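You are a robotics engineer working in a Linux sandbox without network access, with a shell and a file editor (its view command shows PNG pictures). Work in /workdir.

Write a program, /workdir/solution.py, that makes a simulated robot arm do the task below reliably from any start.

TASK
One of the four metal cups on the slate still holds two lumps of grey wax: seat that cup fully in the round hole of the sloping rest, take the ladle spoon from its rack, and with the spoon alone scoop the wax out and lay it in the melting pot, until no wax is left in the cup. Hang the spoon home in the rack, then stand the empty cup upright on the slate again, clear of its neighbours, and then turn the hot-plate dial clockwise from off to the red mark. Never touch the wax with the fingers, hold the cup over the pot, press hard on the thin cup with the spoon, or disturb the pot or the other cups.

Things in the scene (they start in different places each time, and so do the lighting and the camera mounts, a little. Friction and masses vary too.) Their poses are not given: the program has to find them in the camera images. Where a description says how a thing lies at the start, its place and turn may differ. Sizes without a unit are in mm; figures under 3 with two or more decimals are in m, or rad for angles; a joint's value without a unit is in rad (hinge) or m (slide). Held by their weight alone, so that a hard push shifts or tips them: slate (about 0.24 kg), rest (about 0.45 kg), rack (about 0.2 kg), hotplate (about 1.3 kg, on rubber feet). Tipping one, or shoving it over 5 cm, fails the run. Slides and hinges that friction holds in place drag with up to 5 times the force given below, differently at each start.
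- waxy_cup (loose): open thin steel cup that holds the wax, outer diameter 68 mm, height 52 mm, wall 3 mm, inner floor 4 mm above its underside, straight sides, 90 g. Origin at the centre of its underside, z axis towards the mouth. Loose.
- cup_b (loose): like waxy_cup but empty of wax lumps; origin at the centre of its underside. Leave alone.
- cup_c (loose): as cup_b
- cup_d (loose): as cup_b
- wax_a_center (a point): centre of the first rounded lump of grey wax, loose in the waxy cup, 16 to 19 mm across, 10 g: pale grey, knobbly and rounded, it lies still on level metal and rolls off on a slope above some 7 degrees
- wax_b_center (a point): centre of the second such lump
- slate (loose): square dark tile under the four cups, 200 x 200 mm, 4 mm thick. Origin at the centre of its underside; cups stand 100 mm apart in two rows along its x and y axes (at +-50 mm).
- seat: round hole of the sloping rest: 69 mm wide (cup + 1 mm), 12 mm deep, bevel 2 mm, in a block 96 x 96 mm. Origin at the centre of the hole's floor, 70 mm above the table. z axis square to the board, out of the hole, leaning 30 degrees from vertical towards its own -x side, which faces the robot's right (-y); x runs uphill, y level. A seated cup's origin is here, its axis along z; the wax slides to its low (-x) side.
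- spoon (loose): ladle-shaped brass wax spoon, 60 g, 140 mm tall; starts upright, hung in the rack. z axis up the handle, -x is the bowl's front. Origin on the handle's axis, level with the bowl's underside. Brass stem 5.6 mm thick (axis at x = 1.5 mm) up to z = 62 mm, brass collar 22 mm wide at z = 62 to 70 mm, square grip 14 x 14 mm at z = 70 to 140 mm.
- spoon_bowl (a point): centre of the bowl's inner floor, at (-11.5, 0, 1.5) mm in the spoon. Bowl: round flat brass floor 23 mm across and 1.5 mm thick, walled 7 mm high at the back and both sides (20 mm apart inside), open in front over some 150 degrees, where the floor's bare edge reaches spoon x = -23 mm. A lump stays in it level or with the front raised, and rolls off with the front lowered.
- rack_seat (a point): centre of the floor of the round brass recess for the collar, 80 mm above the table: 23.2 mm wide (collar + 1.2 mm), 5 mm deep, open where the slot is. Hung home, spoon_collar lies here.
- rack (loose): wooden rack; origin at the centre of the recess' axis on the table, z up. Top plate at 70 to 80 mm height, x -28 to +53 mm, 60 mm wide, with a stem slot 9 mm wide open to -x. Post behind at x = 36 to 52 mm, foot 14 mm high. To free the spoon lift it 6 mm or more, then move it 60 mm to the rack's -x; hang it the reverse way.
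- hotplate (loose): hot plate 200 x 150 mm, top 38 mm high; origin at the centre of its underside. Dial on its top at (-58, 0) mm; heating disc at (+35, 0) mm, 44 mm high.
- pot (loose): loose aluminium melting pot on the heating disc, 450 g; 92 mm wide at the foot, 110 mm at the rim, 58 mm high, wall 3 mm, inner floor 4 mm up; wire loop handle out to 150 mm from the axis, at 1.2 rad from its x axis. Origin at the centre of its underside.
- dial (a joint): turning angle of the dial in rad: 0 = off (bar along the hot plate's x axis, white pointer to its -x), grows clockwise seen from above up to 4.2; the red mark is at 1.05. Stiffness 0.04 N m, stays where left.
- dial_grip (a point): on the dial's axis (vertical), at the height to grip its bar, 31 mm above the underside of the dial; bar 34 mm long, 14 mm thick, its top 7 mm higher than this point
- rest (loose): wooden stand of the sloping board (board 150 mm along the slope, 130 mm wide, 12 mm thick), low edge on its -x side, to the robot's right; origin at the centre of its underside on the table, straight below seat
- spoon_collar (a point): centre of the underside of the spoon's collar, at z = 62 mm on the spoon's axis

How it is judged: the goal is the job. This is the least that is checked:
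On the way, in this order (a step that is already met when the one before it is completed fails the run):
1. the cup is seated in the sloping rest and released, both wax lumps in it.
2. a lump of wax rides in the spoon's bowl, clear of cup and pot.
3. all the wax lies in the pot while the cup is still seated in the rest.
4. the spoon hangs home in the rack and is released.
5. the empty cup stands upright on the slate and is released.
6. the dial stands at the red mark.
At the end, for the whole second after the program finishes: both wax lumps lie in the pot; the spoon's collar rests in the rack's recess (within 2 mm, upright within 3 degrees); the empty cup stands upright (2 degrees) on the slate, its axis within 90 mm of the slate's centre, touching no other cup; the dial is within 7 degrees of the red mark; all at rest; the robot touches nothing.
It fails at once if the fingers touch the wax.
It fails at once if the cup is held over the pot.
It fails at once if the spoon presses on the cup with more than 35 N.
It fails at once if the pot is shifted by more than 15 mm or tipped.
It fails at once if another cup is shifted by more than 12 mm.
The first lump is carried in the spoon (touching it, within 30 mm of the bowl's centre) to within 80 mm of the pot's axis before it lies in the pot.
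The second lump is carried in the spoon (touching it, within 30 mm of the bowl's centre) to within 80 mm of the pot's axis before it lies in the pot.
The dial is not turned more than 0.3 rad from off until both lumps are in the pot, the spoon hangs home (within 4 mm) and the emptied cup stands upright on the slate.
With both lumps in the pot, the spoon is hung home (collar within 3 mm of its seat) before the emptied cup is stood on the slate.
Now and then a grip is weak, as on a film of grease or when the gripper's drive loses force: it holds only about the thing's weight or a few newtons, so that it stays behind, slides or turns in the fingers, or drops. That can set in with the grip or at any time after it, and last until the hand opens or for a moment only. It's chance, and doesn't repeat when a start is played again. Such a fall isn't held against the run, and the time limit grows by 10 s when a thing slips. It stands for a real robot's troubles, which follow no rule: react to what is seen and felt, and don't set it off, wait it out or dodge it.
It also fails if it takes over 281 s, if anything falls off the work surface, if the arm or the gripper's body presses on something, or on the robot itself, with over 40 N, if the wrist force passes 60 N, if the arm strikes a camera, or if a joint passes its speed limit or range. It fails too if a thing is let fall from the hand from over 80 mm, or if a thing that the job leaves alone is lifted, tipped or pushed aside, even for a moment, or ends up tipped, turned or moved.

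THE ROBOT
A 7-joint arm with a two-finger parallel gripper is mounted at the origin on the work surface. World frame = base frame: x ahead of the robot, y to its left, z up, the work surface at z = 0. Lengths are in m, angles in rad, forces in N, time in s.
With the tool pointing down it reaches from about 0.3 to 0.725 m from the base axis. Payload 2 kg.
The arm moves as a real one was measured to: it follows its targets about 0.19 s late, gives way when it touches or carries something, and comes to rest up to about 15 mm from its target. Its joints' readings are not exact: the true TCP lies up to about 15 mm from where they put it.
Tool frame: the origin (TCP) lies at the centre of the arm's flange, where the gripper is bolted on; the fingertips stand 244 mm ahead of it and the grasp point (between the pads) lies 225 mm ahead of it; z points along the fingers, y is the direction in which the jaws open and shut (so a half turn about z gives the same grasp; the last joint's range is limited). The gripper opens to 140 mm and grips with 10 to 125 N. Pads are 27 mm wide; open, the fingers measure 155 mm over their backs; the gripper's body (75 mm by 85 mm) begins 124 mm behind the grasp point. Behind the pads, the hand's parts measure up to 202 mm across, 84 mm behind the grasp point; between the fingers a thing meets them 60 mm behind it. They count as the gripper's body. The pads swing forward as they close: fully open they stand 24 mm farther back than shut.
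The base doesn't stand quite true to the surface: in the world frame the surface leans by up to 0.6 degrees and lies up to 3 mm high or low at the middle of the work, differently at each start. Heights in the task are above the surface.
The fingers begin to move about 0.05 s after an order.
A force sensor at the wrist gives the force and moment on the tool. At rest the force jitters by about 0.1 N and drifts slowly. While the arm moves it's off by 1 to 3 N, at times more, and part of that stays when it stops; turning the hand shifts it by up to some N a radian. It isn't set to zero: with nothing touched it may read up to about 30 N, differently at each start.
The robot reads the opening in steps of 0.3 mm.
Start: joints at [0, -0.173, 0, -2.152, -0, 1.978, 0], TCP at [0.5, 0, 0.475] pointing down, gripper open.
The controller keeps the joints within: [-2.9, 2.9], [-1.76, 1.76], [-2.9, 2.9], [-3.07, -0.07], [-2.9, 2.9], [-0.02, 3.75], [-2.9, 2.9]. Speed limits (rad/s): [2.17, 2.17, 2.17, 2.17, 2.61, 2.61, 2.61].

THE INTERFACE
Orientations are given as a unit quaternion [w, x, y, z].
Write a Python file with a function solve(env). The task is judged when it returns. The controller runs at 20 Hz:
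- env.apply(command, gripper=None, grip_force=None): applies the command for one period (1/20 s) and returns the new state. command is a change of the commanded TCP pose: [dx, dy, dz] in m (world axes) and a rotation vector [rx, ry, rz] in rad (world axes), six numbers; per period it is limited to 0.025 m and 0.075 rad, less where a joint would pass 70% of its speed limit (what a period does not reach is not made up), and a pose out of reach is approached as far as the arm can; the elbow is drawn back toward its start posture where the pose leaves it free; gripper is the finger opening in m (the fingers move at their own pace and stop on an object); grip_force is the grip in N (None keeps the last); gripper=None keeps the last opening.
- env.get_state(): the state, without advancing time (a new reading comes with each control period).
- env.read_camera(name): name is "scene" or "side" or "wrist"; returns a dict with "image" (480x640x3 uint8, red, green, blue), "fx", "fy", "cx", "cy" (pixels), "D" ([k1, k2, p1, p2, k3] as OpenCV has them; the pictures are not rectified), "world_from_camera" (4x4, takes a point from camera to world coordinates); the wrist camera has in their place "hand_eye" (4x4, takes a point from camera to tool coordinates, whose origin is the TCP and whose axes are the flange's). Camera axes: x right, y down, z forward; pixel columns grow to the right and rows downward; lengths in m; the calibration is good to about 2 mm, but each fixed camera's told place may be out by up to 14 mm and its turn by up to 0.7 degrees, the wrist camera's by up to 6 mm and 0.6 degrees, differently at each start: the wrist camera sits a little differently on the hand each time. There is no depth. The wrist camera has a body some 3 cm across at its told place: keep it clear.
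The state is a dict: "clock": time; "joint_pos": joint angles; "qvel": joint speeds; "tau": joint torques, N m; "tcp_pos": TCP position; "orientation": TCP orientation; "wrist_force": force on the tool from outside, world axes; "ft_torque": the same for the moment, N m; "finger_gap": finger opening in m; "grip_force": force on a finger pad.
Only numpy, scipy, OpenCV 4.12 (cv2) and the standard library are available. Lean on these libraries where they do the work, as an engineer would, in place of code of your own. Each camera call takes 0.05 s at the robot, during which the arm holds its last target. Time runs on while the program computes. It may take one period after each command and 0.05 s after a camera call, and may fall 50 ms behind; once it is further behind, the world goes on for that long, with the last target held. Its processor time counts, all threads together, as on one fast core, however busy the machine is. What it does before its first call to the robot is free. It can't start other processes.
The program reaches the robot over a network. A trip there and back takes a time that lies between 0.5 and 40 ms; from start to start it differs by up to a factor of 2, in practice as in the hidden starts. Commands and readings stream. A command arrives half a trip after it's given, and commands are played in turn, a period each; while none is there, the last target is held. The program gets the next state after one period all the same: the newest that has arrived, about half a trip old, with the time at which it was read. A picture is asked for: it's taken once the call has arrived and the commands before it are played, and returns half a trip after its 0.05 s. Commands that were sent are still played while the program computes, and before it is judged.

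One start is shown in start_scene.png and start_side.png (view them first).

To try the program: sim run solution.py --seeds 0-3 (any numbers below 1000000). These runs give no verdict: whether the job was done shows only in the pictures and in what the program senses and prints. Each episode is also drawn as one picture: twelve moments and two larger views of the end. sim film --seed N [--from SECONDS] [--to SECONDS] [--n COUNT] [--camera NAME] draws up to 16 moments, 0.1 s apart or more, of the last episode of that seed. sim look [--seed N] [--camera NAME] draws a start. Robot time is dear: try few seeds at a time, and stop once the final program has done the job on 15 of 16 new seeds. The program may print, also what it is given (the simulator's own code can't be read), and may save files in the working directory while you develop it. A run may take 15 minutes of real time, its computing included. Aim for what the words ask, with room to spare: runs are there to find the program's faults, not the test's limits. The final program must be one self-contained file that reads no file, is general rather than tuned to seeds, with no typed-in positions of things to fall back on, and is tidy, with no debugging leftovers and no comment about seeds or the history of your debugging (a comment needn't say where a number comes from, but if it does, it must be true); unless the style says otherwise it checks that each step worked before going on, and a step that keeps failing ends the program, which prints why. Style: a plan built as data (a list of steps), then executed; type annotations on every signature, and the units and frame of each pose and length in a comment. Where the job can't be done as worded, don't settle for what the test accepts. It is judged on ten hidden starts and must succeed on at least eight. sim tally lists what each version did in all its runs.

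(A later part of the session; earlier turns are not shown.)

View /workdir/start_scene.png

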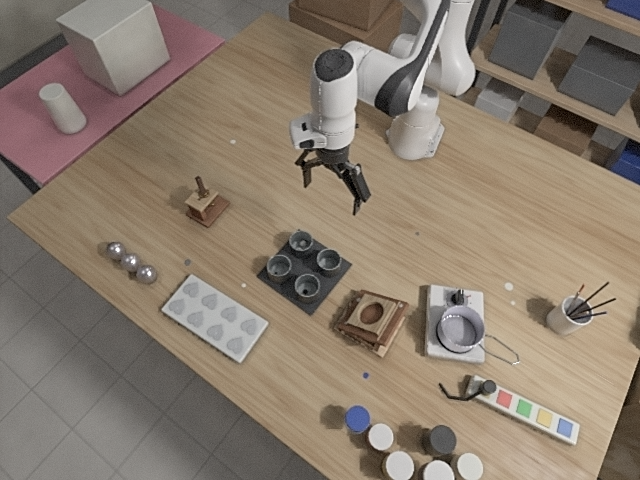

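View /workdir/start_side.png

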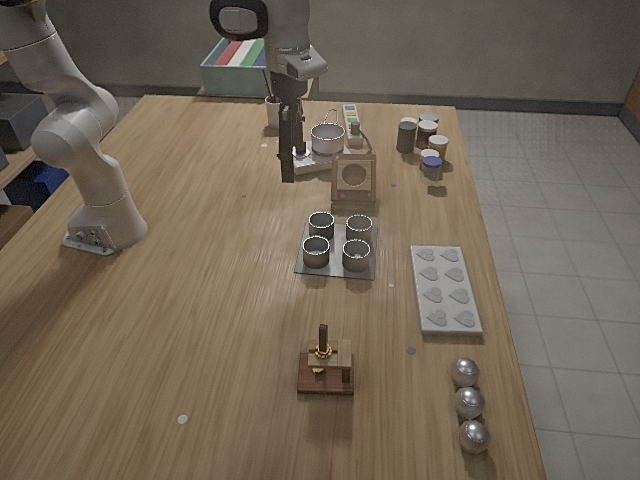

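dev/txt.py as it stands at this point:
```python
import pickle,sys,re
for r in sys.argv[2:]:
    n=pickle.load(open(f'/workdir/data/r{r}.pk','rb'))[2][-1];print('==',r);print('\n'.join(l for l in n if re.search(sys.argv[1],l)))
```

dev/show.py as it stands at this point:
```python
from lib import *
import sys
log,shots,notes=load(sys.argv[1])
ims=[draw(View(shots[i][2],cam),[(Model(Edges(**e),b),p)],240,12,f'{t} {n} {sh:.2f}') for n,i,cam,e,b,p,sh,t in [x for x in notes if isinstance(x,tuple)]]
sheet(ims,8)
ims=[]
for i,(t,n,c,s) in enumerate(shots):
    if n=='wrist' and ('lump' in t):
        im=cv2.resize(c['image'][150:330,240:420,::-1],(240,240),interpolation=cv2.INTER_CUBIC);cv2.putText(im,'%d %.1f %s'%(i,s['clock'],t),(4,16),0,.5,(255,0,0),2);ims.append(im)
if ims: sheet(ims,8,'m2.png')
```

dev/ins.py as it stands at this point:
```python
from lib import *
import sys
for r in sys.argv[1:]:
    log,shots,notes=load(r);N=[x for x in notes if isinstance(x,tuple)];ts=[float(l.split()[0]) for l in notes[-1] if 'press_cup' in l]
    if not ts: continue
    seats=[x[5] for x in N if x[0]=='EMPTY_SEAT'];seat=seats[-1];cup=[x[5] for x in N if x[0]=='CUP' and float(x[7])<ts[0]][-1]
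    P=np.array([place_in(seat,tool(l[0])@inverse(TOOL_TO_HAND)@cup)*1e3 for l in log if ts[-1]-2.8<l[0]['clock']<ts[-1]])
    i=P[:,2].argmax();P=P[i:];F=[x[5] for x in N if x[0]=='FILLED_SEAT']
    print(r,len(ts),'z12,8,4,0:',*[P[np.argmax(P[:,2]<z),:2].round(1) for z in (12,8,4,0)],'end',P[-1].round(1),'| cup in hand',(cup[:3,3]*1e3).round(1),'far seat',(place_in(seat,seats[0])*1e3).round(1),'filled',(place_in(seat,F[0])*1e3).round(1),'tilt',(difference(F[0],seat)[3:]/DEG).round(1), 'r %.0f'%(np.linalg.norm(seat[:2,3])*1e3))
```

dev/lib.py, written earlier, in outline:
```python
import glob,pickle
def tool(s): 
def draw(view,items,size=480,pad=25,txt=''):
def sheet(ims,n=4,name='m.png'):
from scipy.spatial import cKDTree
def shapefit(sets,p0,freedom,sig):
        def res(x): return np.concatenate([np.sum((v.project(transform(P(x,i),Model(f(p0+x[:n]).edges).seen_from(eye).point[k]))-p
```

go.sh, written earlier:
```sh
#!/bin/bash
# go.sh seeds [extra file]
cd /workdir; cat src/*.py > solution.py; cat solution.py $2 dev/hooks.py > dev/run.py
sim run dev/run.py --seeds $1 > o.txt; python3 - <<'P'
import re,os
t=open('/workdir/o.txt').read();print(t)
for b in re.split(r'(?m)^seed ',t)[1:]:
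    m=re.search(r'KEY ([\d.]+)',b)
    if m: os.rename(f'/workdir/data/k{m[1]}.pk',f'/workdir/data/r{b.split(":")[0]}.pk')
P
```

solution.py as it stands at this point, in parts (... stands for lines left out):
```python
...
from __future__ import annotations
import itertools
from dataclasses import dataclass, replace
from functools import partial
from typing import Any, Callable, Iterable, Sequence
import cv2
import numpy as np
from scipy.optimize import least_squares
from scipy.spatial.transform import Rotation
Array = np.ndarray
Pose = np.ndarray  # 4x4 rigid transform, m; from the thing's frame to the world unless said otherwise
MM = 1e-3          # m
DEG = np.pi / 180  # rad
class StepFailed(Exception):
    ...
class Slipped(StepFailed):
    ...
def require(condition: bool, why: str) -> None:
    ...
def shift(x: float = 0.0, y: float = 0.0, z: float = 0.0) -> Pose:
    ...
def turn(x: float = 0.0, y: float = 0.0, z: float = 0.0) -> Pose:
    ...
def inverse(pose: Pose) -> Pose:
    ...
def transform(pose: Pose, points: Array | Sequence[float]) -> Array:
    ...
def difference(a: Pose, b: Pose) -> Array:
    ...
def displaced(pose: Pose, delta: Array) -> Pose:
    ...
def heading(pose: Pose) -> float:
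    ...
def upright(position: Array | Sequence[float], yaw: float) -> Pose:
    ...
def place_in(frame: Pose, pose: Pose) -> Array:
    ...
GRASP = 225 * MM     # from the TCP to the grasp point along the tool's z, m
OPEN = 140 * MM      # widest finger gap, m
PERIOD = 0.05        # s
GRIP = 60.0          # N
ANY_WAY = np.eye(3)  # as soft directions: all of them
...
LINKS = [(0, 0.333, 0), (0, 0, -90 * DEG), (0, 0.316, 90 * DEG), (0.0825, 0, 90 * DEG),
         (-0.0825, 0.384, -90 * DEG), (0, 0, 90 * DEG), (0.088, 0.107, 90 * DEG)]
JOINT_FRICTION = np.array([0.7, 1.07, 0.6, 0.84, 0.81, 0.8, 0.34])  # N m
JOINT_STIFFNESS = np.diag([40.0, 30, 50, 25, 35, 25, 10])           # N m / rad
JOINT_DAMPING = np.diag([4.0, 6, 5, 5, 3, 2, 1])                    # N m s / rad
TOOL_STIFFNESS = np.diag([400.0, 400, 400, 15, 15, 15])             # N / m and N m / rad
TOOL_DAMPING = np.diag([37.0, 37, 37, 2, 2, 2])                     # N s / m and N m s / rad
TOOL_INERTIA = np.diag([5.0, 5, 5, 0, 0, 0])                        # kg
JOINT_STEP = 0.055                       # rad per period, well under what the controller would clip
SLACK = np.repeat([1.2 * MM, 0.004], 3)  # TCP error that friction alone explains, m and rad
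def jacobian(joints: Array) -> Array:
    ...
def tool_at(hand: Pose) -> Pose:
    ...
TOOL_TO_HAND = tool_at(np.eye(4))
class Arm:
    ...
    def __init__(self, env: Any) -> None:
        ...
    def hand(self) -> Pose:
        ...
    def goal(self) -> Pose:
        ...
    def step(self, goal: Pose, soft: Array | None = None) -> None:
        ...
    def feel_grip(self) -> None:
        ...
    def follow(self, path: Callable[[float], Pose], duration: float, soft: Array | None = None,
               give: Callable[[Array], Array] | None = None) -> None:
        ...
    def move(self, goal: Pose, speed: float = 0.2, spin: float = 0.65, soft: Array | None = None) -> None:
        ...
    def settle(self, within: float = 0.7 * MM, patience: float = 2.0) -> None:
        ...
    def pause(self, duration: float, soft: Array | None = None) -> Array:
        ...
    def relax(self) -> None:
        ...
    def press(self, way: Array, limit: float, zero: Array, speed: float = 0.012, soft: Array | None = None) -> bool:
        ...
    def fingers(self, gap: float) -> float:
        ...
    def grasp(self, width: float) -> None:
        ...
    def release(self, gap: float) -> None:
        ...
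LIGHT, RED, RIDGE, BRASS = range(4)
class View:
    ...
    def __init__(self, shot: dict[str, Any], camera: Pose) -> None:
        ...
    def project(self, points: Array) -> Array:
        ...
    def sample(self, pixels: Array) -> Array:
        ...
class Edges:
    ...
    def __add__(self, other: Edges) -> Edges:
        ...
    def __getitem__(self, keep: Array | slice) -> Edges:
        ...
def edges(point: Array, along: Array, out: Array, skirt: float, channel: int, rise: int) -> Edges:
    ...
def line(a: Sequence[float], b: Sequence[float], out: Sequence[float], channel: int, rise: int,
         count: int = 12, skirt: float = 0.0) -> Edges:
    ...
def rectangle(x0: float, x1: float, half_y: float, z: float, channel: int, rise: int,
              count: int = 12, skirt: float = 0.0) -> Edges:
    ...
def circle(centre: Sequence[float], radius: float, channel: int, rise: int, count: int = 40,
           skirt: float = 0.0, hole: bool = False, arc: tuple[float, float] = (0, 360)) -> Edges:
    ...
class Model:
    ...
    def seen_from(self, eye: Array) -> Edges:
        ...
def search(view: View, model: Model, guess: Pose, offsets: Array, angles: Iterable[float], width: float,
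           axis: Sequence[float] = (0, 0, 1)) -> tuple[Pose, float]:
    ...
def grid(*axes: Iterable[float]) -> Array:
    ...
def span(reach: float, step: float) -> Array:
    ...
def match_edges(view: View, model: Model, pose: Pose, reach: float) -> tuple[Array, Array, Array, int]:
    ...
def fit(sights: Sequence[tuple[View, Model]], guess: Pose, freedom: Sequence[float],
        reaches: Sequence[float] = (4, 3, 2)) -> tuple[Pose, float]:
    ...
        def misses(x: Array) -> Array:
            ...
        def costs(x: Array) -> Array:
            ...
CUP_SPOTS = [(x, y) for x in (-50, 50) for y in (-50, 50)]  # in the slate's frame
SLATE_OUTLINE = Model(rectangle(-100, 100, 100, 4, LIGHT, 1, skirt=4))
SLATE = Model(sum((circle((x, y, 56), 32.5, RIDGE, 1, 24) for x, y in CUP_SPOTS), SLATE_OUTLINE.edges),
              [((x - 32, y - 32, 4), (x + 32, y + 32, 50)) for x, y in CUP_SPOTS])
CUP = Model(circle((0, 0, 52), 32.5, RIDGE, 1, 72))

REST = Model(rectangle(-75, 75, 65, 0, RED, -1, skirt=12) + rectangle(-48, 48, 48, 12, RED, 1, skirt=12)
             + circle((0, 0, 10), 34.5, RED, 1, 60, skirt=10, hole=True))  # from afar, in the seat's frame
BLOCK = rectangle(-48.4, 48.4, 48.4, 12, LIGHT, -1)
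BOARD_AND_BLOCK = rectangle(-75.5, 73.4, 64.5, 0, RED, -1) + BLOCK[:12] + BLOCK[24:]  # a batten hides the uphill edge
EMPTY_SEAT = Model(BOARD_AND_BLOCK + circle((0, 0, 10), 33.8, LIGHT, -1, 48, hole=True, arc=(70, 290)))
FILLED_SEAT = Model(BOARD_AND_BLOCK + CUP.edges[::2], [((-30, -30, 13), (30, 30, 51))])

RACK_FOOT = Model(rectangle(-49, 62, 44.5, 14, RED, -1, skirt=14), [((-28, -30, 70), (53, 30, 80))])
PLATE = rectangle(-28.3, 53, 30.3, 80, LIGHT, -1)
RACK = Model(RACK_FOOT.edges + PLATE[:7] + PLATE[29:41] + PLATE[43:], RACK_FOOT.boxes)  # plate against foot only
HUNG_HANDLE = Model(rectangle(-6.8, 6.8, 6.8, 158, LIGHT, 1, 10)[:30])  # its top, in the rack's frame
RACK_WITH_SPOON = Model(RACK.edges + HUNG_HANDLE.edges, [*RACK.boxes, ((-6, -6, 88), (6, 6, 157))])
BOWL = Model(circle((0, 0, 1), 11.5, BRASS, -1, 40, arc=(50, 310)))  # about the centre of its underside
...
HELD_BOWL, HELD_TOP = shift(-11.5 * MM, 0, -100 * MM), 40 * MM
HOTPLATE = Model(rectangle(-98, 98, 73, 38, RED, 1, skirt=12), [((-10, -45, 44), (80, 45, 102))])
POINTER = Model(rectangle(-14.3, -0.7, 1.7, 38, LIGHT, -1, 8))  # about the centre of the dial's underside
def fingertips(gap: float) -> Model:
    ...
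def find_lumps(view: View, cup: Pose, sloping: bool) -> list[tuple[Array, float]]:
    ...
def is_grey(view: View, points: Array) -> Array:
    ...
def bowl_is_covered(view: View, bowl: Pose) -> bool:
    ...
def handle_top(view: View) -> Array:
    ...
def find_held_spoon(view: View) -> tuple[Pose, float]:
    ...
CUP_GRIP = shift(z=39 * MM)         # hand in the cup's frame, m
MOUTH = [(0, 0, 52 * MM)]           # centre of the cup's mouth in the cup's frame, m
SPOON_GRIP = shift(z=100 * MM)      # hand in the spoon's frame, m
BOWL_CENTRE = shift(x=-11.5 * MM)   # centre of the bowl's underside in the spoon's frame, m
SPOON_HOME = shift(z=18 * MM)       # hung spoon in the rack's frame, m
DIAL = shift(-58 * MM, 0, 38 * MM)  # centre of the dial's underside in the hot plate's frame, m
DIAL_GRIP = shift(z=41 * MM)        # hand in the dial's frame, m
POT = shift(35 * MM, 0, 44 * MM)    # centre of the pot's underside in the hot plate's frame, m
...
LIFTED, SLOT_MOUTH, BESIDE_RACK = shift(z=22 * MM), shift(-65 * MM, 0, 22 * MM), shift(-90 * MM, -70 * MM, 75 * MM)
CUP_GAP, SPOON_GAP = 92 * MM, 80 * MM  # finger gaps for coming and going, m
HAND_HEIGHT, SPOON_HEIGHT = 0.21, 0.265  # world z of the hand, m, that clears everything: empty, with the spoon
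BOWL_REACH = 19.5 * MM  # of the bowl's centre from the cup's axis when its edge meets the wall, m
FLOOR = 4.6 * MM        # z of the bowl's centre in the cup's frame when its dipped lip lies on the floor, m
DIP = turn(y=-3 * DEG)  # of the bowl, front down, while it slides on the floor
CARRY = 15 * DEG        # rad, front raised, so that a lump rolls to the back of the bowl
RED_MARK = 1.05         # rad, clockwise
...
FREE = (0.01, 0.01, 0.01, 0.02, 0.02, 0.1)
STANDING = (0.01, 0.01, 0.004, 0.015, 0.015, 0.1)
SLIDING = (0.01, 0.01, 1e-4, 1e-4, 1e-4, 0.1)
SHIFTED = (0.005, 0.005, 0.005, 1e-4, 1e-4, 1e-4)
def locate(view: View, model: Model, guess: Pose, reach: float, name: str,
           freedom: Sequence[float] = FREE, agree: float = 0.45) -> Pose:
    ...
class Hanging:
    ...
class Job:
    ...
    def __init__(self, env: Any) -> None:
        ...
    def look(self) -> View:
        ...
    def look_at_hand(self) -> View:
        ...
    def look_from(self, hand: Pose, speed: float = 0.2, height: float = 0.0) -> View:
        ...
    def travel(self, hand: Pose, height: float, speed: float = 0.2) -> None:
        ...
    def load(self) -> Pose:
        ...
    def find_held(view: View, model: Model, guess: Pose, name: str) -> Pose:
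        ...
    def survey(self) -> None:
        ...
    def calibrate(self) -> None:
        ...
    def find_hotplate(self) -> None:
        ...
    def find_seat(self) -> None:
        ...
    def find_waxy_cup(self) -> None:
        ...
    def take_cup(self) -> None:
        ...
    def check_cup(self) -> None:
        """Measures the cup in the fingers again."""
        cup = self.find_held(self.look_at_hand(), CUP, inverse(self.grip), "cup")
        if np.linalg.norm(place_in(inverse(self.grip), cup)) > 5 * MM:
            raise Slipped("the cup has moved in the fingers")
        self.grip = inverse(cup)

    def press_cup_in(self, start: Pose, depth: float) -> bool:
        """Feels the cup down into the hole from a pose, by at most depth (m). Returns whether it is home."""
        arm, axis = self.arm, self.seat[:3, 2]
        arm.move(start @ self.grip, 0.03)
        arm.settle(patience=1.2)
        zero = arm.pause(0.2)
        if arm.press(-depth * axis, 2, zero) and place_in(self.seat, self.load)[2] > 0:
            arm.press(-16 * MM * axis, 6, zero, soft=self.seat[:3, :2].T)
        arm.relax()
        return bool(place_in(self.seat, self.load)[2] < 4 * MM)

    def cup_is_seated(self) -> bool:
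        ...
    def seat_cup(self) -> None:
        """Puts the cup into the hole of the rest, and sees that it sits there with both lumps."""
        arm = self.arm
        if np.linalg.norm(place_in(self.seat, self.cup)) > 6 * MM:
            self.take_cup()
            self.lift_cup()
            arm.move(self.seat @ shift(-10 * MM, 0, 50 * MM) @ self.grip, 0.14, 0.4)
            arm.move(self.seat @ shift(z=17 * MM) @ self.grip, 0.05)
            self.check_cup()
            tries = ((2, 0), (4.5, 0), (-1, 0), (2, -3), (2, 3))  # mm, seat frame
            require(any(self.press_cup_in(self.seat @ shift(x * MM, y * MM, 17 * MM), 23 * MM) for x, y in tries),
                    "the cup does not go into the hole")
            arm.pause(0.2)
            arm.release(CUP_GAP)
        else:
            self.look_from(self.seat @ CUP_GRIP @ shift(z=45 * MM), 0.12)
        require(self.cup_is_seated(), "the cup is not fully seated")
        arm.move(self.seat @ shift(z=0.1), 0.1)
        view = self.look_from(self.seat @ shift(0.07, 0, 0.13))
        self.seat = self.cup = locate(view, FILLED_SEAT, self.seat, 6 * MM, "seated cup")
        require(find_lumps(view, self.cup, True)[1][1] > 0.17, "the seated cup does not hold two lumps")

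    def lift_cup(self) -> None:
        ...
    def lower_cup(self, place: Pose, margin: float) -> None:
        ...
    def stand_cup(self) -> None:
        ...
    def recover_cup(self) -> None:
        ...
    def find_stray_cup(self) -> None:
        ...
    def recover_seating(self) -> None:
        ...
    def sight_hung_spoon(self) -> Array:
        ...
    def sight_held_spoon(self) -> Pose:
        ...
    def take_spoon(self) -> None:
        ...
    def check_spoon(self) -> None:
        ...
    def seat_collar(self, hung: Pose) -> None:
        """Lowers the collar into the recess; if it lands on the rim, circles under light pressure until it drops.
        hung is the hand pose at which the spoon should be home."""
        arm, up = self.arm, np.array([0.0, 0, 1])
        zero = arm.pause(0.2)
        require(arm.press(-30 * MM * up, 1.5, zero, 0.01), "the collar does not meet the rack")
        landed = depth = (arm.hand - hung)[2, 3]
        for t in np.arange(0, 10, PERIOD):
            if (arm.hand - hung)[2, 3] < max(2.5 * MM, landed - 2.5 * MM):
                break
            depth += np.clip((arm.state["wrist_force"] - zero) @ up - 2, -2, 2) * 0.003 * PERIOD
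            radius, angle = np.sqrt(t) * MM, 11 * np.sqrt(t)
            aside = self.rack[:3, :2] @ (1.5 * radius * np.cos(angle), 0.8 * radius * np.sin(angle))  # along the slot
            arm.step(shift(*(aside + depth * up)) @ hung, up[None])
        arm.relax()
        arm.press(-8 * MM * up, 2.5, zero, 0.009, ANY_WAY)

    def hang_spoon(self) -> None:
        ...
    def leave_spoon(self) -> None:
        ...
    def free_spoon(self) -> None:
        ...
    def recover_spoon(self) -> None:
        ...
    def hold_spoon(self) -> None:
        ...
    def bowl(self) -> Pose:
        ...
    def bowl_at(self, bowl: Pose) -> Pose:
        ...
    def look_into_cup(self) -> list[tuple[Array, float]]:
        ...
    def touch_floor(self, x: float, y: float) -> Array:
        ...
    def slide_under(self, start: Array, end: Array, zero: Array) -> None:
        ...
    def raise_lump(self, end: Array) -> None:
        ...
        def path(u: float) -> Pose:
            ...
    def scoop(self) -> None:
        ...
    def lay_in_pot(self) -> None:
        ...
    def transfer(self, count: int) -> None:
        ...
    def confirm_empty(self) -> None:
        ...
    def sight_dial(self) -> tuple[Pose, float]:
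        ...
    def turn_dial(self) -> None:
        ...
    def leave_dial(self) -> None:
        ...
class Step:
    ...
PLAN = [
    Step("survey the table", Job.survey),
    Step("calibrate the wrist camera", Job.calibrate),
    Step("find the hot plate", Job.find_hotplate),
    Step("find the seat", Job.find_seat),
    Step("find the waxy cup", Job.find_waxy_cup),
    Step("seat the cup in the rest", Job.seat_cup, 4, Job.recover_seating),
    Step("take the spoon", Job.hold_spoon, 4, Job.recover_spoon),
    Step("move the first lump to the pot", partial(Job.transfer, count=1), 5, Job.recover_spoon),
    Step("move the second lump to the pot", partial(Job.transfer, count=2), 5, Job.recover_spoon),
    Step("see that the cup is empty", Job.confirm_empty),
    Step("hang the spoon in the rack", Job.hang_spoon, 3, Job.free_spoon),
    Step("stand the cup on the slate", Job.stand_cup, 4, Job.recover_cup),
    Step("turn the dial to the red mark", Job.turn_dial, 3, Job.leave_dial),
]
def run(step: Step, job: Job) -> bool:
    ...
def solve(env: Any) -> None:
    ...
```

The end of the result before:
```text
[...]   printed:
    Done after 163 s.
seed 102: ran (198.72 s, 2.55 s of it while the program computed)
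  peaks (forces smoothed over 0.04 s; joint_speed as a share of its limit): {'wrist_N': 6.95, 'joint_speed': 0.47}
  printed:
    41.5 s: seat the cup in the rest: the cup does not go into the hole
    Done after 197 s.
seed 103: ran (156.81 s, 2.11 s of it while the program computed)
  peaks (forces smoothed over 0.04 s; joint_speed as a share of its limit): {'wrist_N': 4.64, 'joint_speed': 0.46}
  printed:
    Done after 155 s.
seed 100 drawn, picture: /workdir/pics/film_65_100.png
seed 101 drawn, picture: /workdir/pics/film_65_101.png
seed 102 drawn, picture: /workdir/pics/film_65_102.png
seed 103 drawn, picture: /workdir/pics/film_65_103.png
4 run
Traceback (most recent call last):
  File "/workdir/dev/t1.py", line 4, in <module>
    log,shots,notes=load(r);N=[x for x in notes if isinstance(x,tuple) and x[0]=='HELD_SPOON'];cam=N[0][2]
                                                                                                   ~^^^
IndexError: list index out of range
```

```bash
cd /workdir && cat > dev/ends.py <<'E'
import cv2,glob,sys,numpy as np,os
ims=[]
for s in sys.argv[1:]:
    f=max(glob.glob(f'/workdir/pics/film_*_{s}.png'),key=os.path.getmtime);im=cv2.imread(f)[675:]
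    a=np.hstack([im[60:400,150:470],im[100:440,760:1100]]).copy();cv2.putText(a,s,(5,25),0,.8,(255,0,0),2);ims.append(a)
ims+=[ims[0]*0]*(len(ims)%2);cv2.imwrite('/workdir/e.png',np.vstack([np.hstack(ims[i:i+2]) for i in range(0,len(ims),2)]))
E
python3 dev/ends.py 100 101 102 103; echo 'PLAN=PLAN[:5]+[replace(PLAN[5],tries=1)]' > dev/x.py; dev/go.sh 102 dev/x.py; python3 dev/txt.py 'SEAT|CUP|cup|fingers' 102; python3 dev/show.py 102; python3 dev/ins.py 102
```

View /workdir/e.png

View /workdir/m.png

```text
seed 102: ran (43.78 s, 1.51 s of it while the program computed)
  peaks (forces smoothed over 0.04 s; joint_speed as a share of its limit): {'wrist_N': 6.6, 'joint_speed': 0.46}
  printed:
    42.4 s: seat the cup in the rest: the cup does not go into the hole
    Stopping: could not seat the cup in the rest in 1 tries.
    KEY 1.03762
seed 102 drawn, picture: /workdir/pics/film_66_102.png
1 run

== 102
3.1 fingers [-2.92 -0.21 -4.27] yaw 0.0 pitch 0.0 share 1.00
9.9 EMPTY_SEAT [673.19  60.65  65.94] yaw 89.8 pitch -0.4 share 0.98
11.8 EMPTY_SEAT [673.76  63.85  67.07] yaw 90.0 pitch -0.6 share 0.95
12.6 STEP find the waxy cup
14.7 STEP seat the cup in the rest
17.4 CUP [ 594.62 -133.89    0.86] yaw 90.0 pitch -0.4 share 1.00
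20.0 CUP [ 594.84 -132.56    0.47] yaw 90.0 pitch -0.4 share 0.90
21.0 CUP [  1.16   0.4  -39.83] yaw 0.1 pitch 0.0 share 0.90
25.0 CUP [  1.15   0.52 -39.64] yaw 0.1 pitch 0.0 share 0.93
28.5 press_cup_in [ 2.32 -2.87  7.85]
32.3 press_cup_in [ 3.33 -3.44  7.17]
35.1 press_cup_in [-1.88 -2.51  7.41]
38.9 press_cup_in [ 0.5  -6.33  6.65]
42.4 press_cup_in [1.49 0.38 6.47]
Traceback (most recent call last):
  File "/workdir/dev/ins.py", line 9, in <module>
    print(r,len(ts),'z12,8,4,0:',*[P[np.argmax(P[:,2]<z),:2].round(1) for z in (12,8,4,0)],'end',P[-1].round(1),'| cup in hand',(cup[:3,3]*1e3).round(1),'far seat',(place_in(seat,seats[0])*1e3).round(1),'filled',(place_in(seat,F[0])*1e3).round(1),'tilt',(difference(F[0],seat)[3:]/DEG).round(1), 'r %.0f'%(np.linalg.norm(seat[:2,3])*1e3))
                                                                                                                                                                                                                                   ~^^^
IndexError: list index out of range
```

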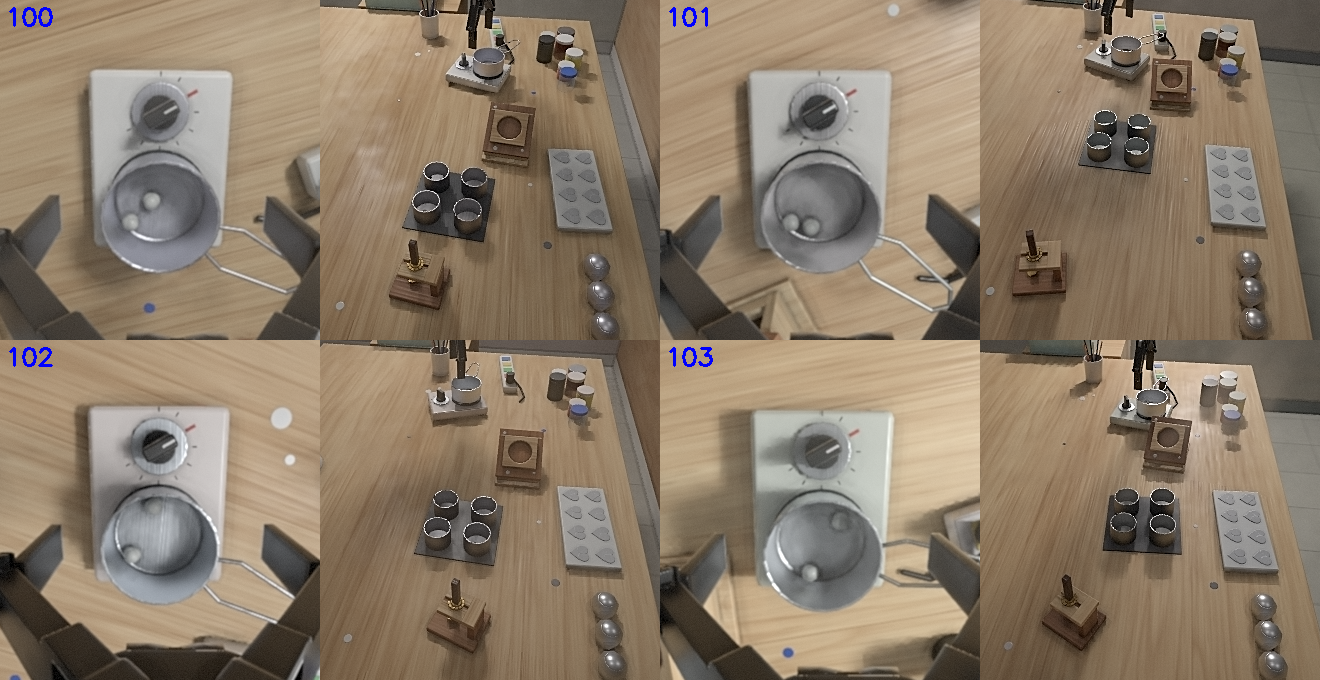

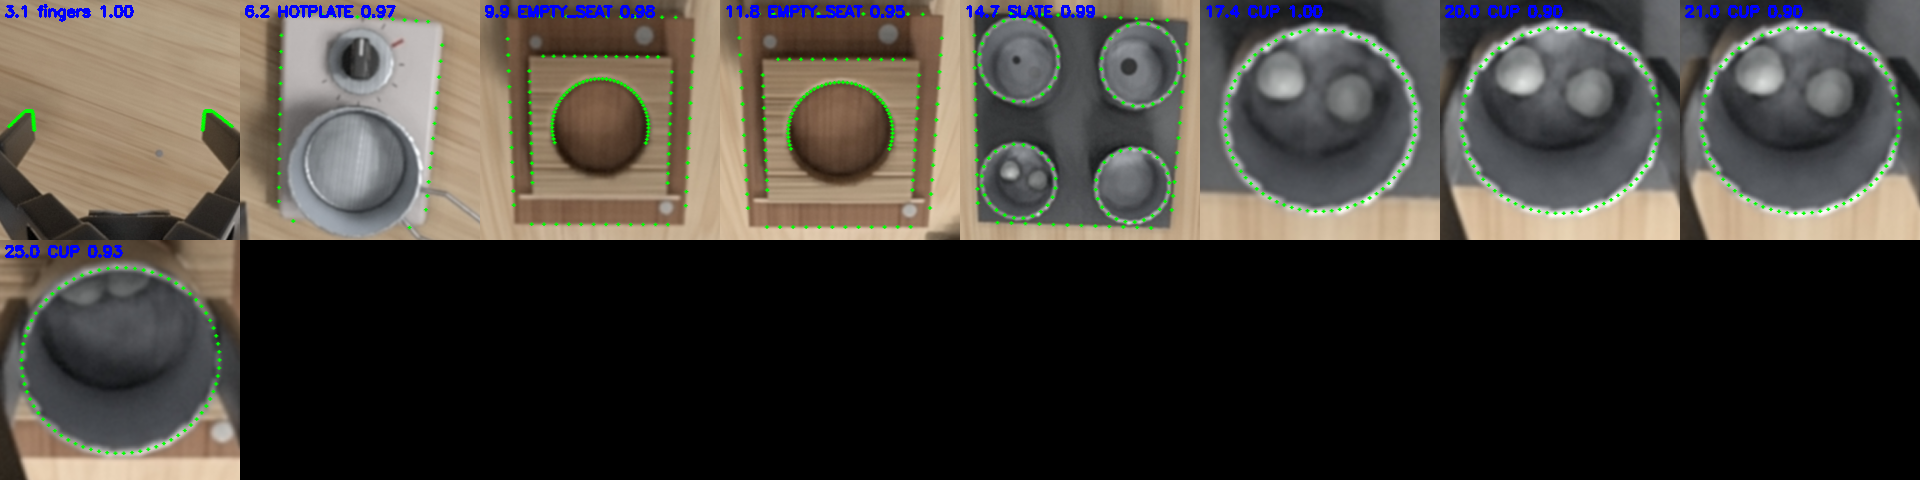

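```bash
cd /workdir && cat > dev/ins2.py <<'E'
from lib import *
import sys
ims=[]
M=Model(BOARD_AND_BLOCK,[((-30, -30, 18), (30, 30, 69)),((-14,-48,36),(14,48,130))])
for r in sys.argv[1:]:
    log,shots,notes=load(r);N=[x for x in notes if isinstance(x,tuple)];ts=[float(l.split()[0]) for l in notes[-1] if 'press_cup' in l]
    S=[x for x in N if x[0]=='EMPTY_SEAT'][-1];seat=S[5];c=[x for x in N if x[0]=='CUP' and float(x[7])<ts[0]][-1];cup=c[5]
    P=np.array([place_in(seat,tool(l[0])@inverse(TOOL_TO_HAND)@cup)*1e3 for l in log if ts[-1]-2.8<l[0]['clock']<ts[-1]]);P=P[P[:,2].argmax():]
    sh=shots[c[1]];v=View(sh[2],tool(sh[3])@inverse(TOOL_TO_HAND)@c[2]);v0=View(shots[S[1]][2],S[2])
    o=[]
    for fr in (SHIFTED,SLIDING):
        p0,s0=fit([(v0,M)],seat,fr);p,s=fit([(v,M)],search(v,M,seat,grid(span(6*MM,MM),span(6*MM,MM),[0])@seat[:3,:3].T,[0],2.5*MM)[0],fr)
        o+=['empty',(place_in(seat,p0)*1e3).round(1),'now',(place_in(seat,p)*1e3).round(1),'%.2f'%s]
    print(r,len(ts),'entry',P[np.argmax(P[:,2]<4),:2].round(1),'zend %.1f'%P[-1,2],*o);ims.append(draw(v,[(M,p)],400))
sheet(ims,4)
E
python3 dev/ins2.py 6b 7 8 9 10 11 12 13 14 15 102
```

View /workdir/m.png

```text
6b 1 entry [ 1. -0.] zend -2.1 empty [ 0.1 -0.1  0.2] now [ 0.9 -0.3 -0.3] 0.92 empty [-0.  0.  0.] now [ 0.8 -0.1 -0.4] 0.98
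7 1 entry [0.2 0.2] zend -2.2 empty [-1.4 -0.   0.1] now [-2.  -0.6 -0.5] 0.73 empty [-1.5  0.   0.8] now [-2.  -0.6  0. ] 0.73
8 1 entry [2.2 0.3] zend -2.9 empty [ 0.1 -0.1  0.3] now [ 0.7 -0.2 -0.5] 0.98 empty [ 0.1 -0.1 -0. ] now [ 0.7 -0.2 -0.4] 0.96
9 1 entry [1.7 0.3] zend -1.1 empty [0.1 0.1 0.6] now [ 0.7 -0.2 -0.3] 1.00 empty [ 0.2  0.1 -0.1] now [ 0.8 -0.2 -0.4] 1.00
10 1 entry [ 1.4 -0. ] zend -1.7 empty [ 0.1 -0.   0.2] now [ 0.  -0.8 -0.2] 1.00 empty [ 0.1  0.  -0. ] now [ 0.1 -0.7 -0.6] 1.00
11 1 entry [ 1.8 -0.2] zend -3.8 empty [-0.8 -0.1  0.2] now [-0.5  0.3 -0.8] 0.94 empty [-0.8 -0.1  0.4] now [-0.5  0.4 -0.8] 0.94
12 1 entry [ 2.  -0.5] zend -12.5 empty [0.1 0.1 0.3] now [-0.3  0.  -0.6] 0.73 empty [ 0.1  0.1 -0.1] now [-0.2  0.1  0.1] 0.81
13 2 entry [ 3.1 -2.4] zend -2.8 empty [ 0.7 -0.   0.2] now [-0.  -0.8  0.2] 0.88 empty [ 0.7  0.1 -0.4] now [-0.1 -0.7 -0.5] 0.86
14 1 entry [1.6 0.1] zend -0.8 empty [0.7 0.1 0.2] now [ 0.8  0.  -0.5] 0.88 empty [ 0.8  0.1 -0.4] now [ 0.7  0.  -0.4] 0.88
15 1 entry [ 1.7 -0.1] zend -3.1 empty [0.3 0.1 0.6] now [ 1.5  0.4 -1.6] 0.92 empty [ 0.2  0.  -0.1] now [ 1.3  0.2 -0.8] 0.98
102 5 entry [2.1 3.7] zend 6.5 empty [ 0.2 -0.  -0.2] now [-2.4  0.1 -0.7] 0.83 empty [ 0.2 -0.  -0.1] now [-2.3 -0.2  0.1] 0.85
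```

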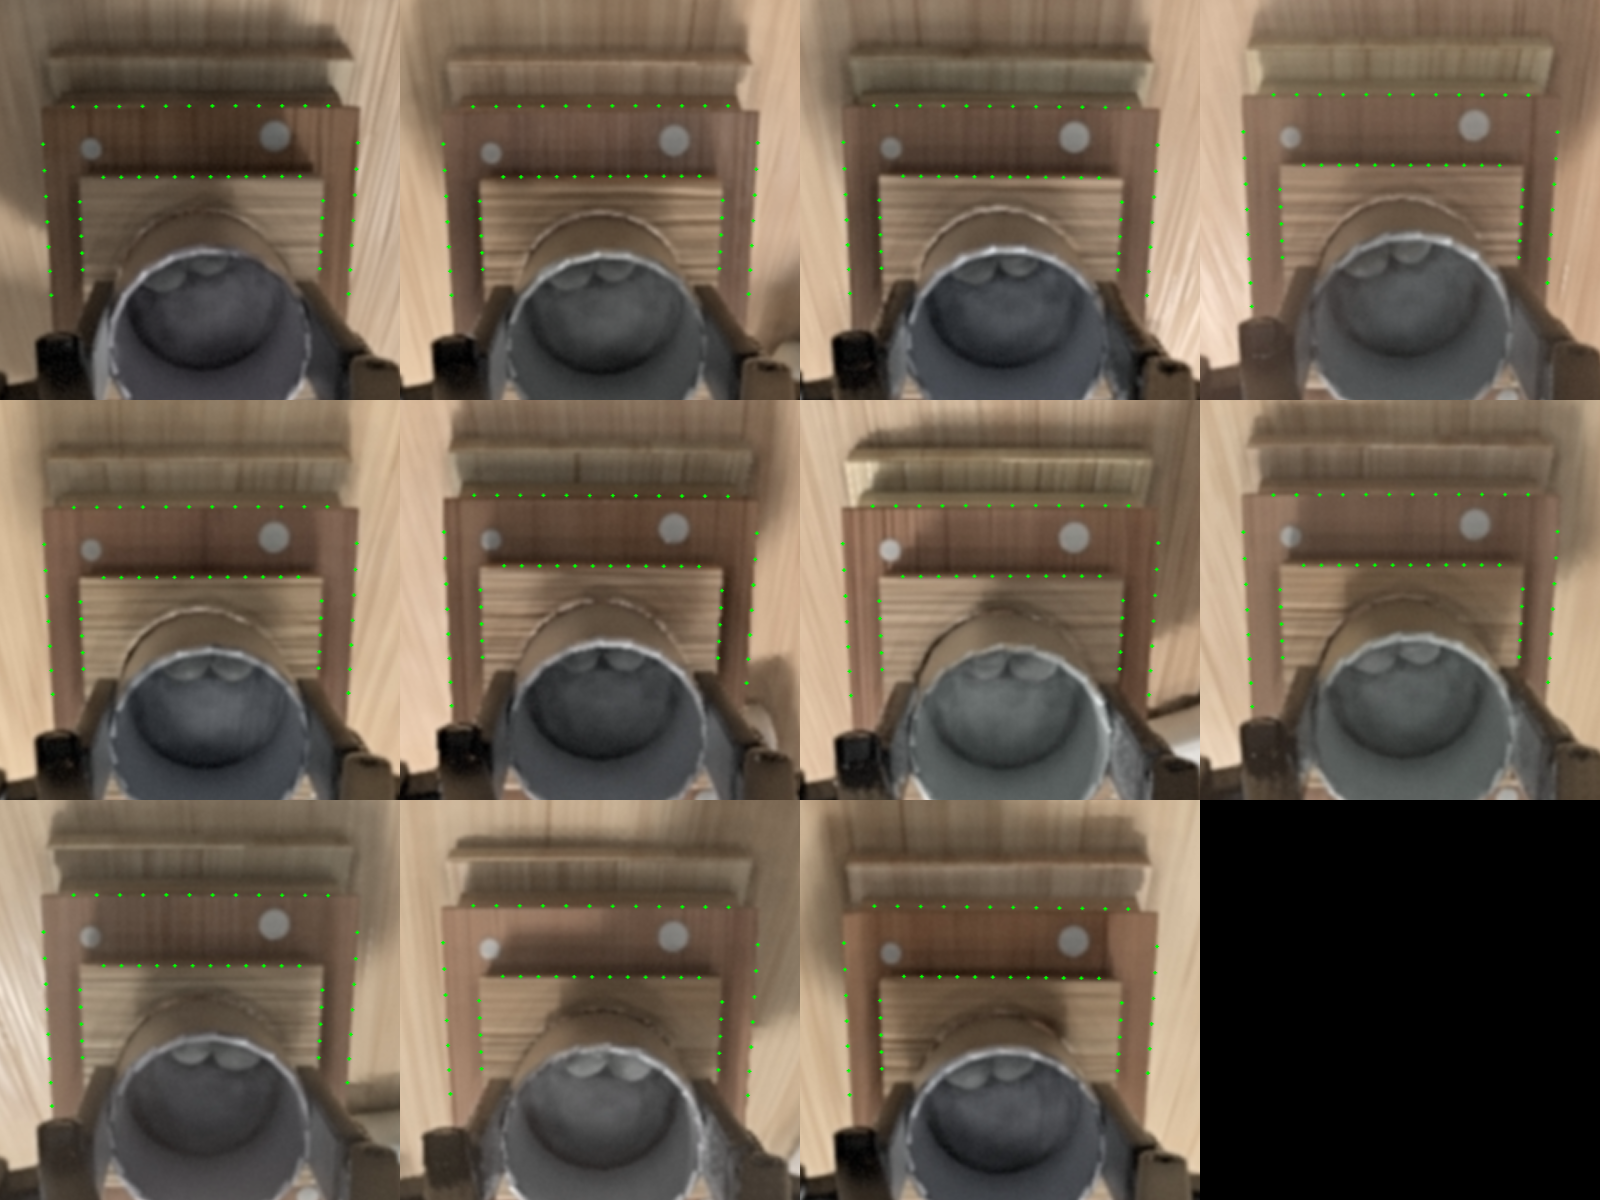

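```bash
cd /workdir && python3 - <<'E'
exec(open('dev/sub.py').read())
sub(D,"FILLED_SEAT = ","SEAT_UNDER_HAND = Model(BOARD_AND_BLOCK, [((-30, -30, 18), (30, 30, 69)), ((-14, -48, 36), (14, 48, 130))])\nFILLED_SEAT = ")
between(J,"    def press_cup_in","        zero = arm.pause(0.2)\n        if arm.press(-depth",'''    def press_cup_in(self, x: float, y: float) -> bool:
        """Measures the rest past the held cup, then feels the cup down into the hole at (x, y), seat frame, m.
        Returns whether it is home."""
        arm, axis, hover = self.arm, self.seat[:3, 2], shift(x, y, 17 * MM)
        view = self.look_from(self.seat @ hover @ self.grip, 0.05)
        self.seat = locate(view, SEAT_UNDER_HAND, self.seat, 6 * MM, "rest", SLIDING)
        self.check_cup()
        arm.move(self.seat @ hover @ self.grip, 0.03)
        arm.settle(patience=1.2)
''')
sub(J,"arm.press(-depth * axis, 2, zero)","arm.press(-23 * MM * axis, 2, zero)")
between(J,"            arm.move(self.seat @ shift(z=17 * MM) @ self.grip, 0.05)","            arm.pause(0.2)\n            arm.release(CUP_GAP)",'''            tries = ((1.3, 0), (3.5, 0), (-1, 0), (1.3, -2.5), (1.3, 2.5))  # mm, seat frame
            require(any(self.press_cup_in(x * MM, y * MM) for x, y in tries), "the cup does not go into the hole")
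''')
E
dev/go.sh 102,13,7,6 dev/x.py; python3 dev/txt.py 'UNDER|press_cup|is_seated' 102 13 7 6;  awk 'length>120{print FILENAME":"FNR": "length}' src/*.py
```

```text
seed 102: ran (33.05 s, 1.73 s of it while the program computed)
  peaks (forces smoothed over 0.04 s; joint_speed as a share of its limit): {'wrist_N': 3.15, 'joint_speed': 0.47}
  printed:
    Done after 32 s.
    KEY 1.03762
seed 13: ran (34.78 s, 1.72 s of it while the program computed)
  peaks (forces smoothed over 0.04 s; joint_speed as a share of its limit): {'wrist_N': 3.69, 'joint_speed': 0.47}
  printed:
    Done after 33 s.
    KEY 1.03831
seed 7: ran (48.02 s, 1.52 s of it while the program computed)
  peaks (forces smoothed over 0.04 s; joint_speed as a share of its limit): {'wrist_N': 6.92, 'joint_speed': 0.45}
  printed:
    46.7 s: seat the cup in the rest: the cup does not go into the hole
    Stopping: could not seat the cup in the rest in 1 tries.
    KEY 0.99521
seed 6: ran (33.54 s, 1.69 s of it while the program computed)
  peaks (forces smoothed over 0.04 s; joint_speed as a share of its limit): {'wrist_N': 3.51, 'joint_speed': 0.47}
  printed:
    Done after 32 s.
    KEY 1.02249
seed 6 drawn, picture: /workdir/pics/film_70_6.png
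seed 7 drawn, picture: /workdir/pics/film_70_7.png
seed 13 drawn, picture: /workdir/pics/film_70_13.png
seed 102 drawn, picture: /workdir/pics/film_70_102.png
4 run

== 102
25.3 SEAT_UNDER_HAND [674.06  62.61  66.41] yaw 89.9 pitch -0.5 share 0.85
28.6 press_cup_in [ 1.09  0.25 -2.5 ]
29.3 cup_is_seated [ 0.64  0.23 -1.9 ]
== 13
26.6 SEAT_UNDER_HAND [605.98 106.55  68.34] yaw 84.2 pitch -2.5 share 0.90
30.3 press_cup_in [ 0.86 -0.6  -1.16]
31.0 cup_is_seated [ 0.39 -0.03 -1.39]
== 7
28.2 SEAT_UNDER_HAND [691.15 102.31  70.72] yaw 90.4 pitch -0.8 share 0.79
31.1 press_cup_in [ 1.51 -2.15  9.17]
32.0 SEAT_UNDER_HAND [691.44 104.62  71.22] yaw 90.7 pitch -0.7 share 0.75
34.8 press_cup_in [ 3.11 -1.98  9.89]
35.7 SEAT_UNDER_HAND [691.93 103.89  70.73] yaw 90.8 pitch -0.6 share 0.69
39.1 press_cup_in [-1.97 -2.38  9.28]
40.0 SEAT_UNDER_HAND [692.46 102.9   71.22] yaw 90.4 pitch -0.8 share 0.73
42.5 press_cup_in [ 0.89 -4.91  7.82]
43.4 SEAT_UNDER_HAND [692.94 104.94  72.2 ] yaw 90.7 pitch -0.7 share 0.73
46.7 press_cup_in [ 0.07 -0.45  7.31]
== 6
25.4 SEAT_UNDER_HAND [576.88 142.48  70.14] yaw 89.1 pitch -1.3 share 0.94
29.1 press_cup_in [ 0.74  0.34 -1.18]
29.8 cup_is_seated [ 0.49  0.16 -1.44]
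```

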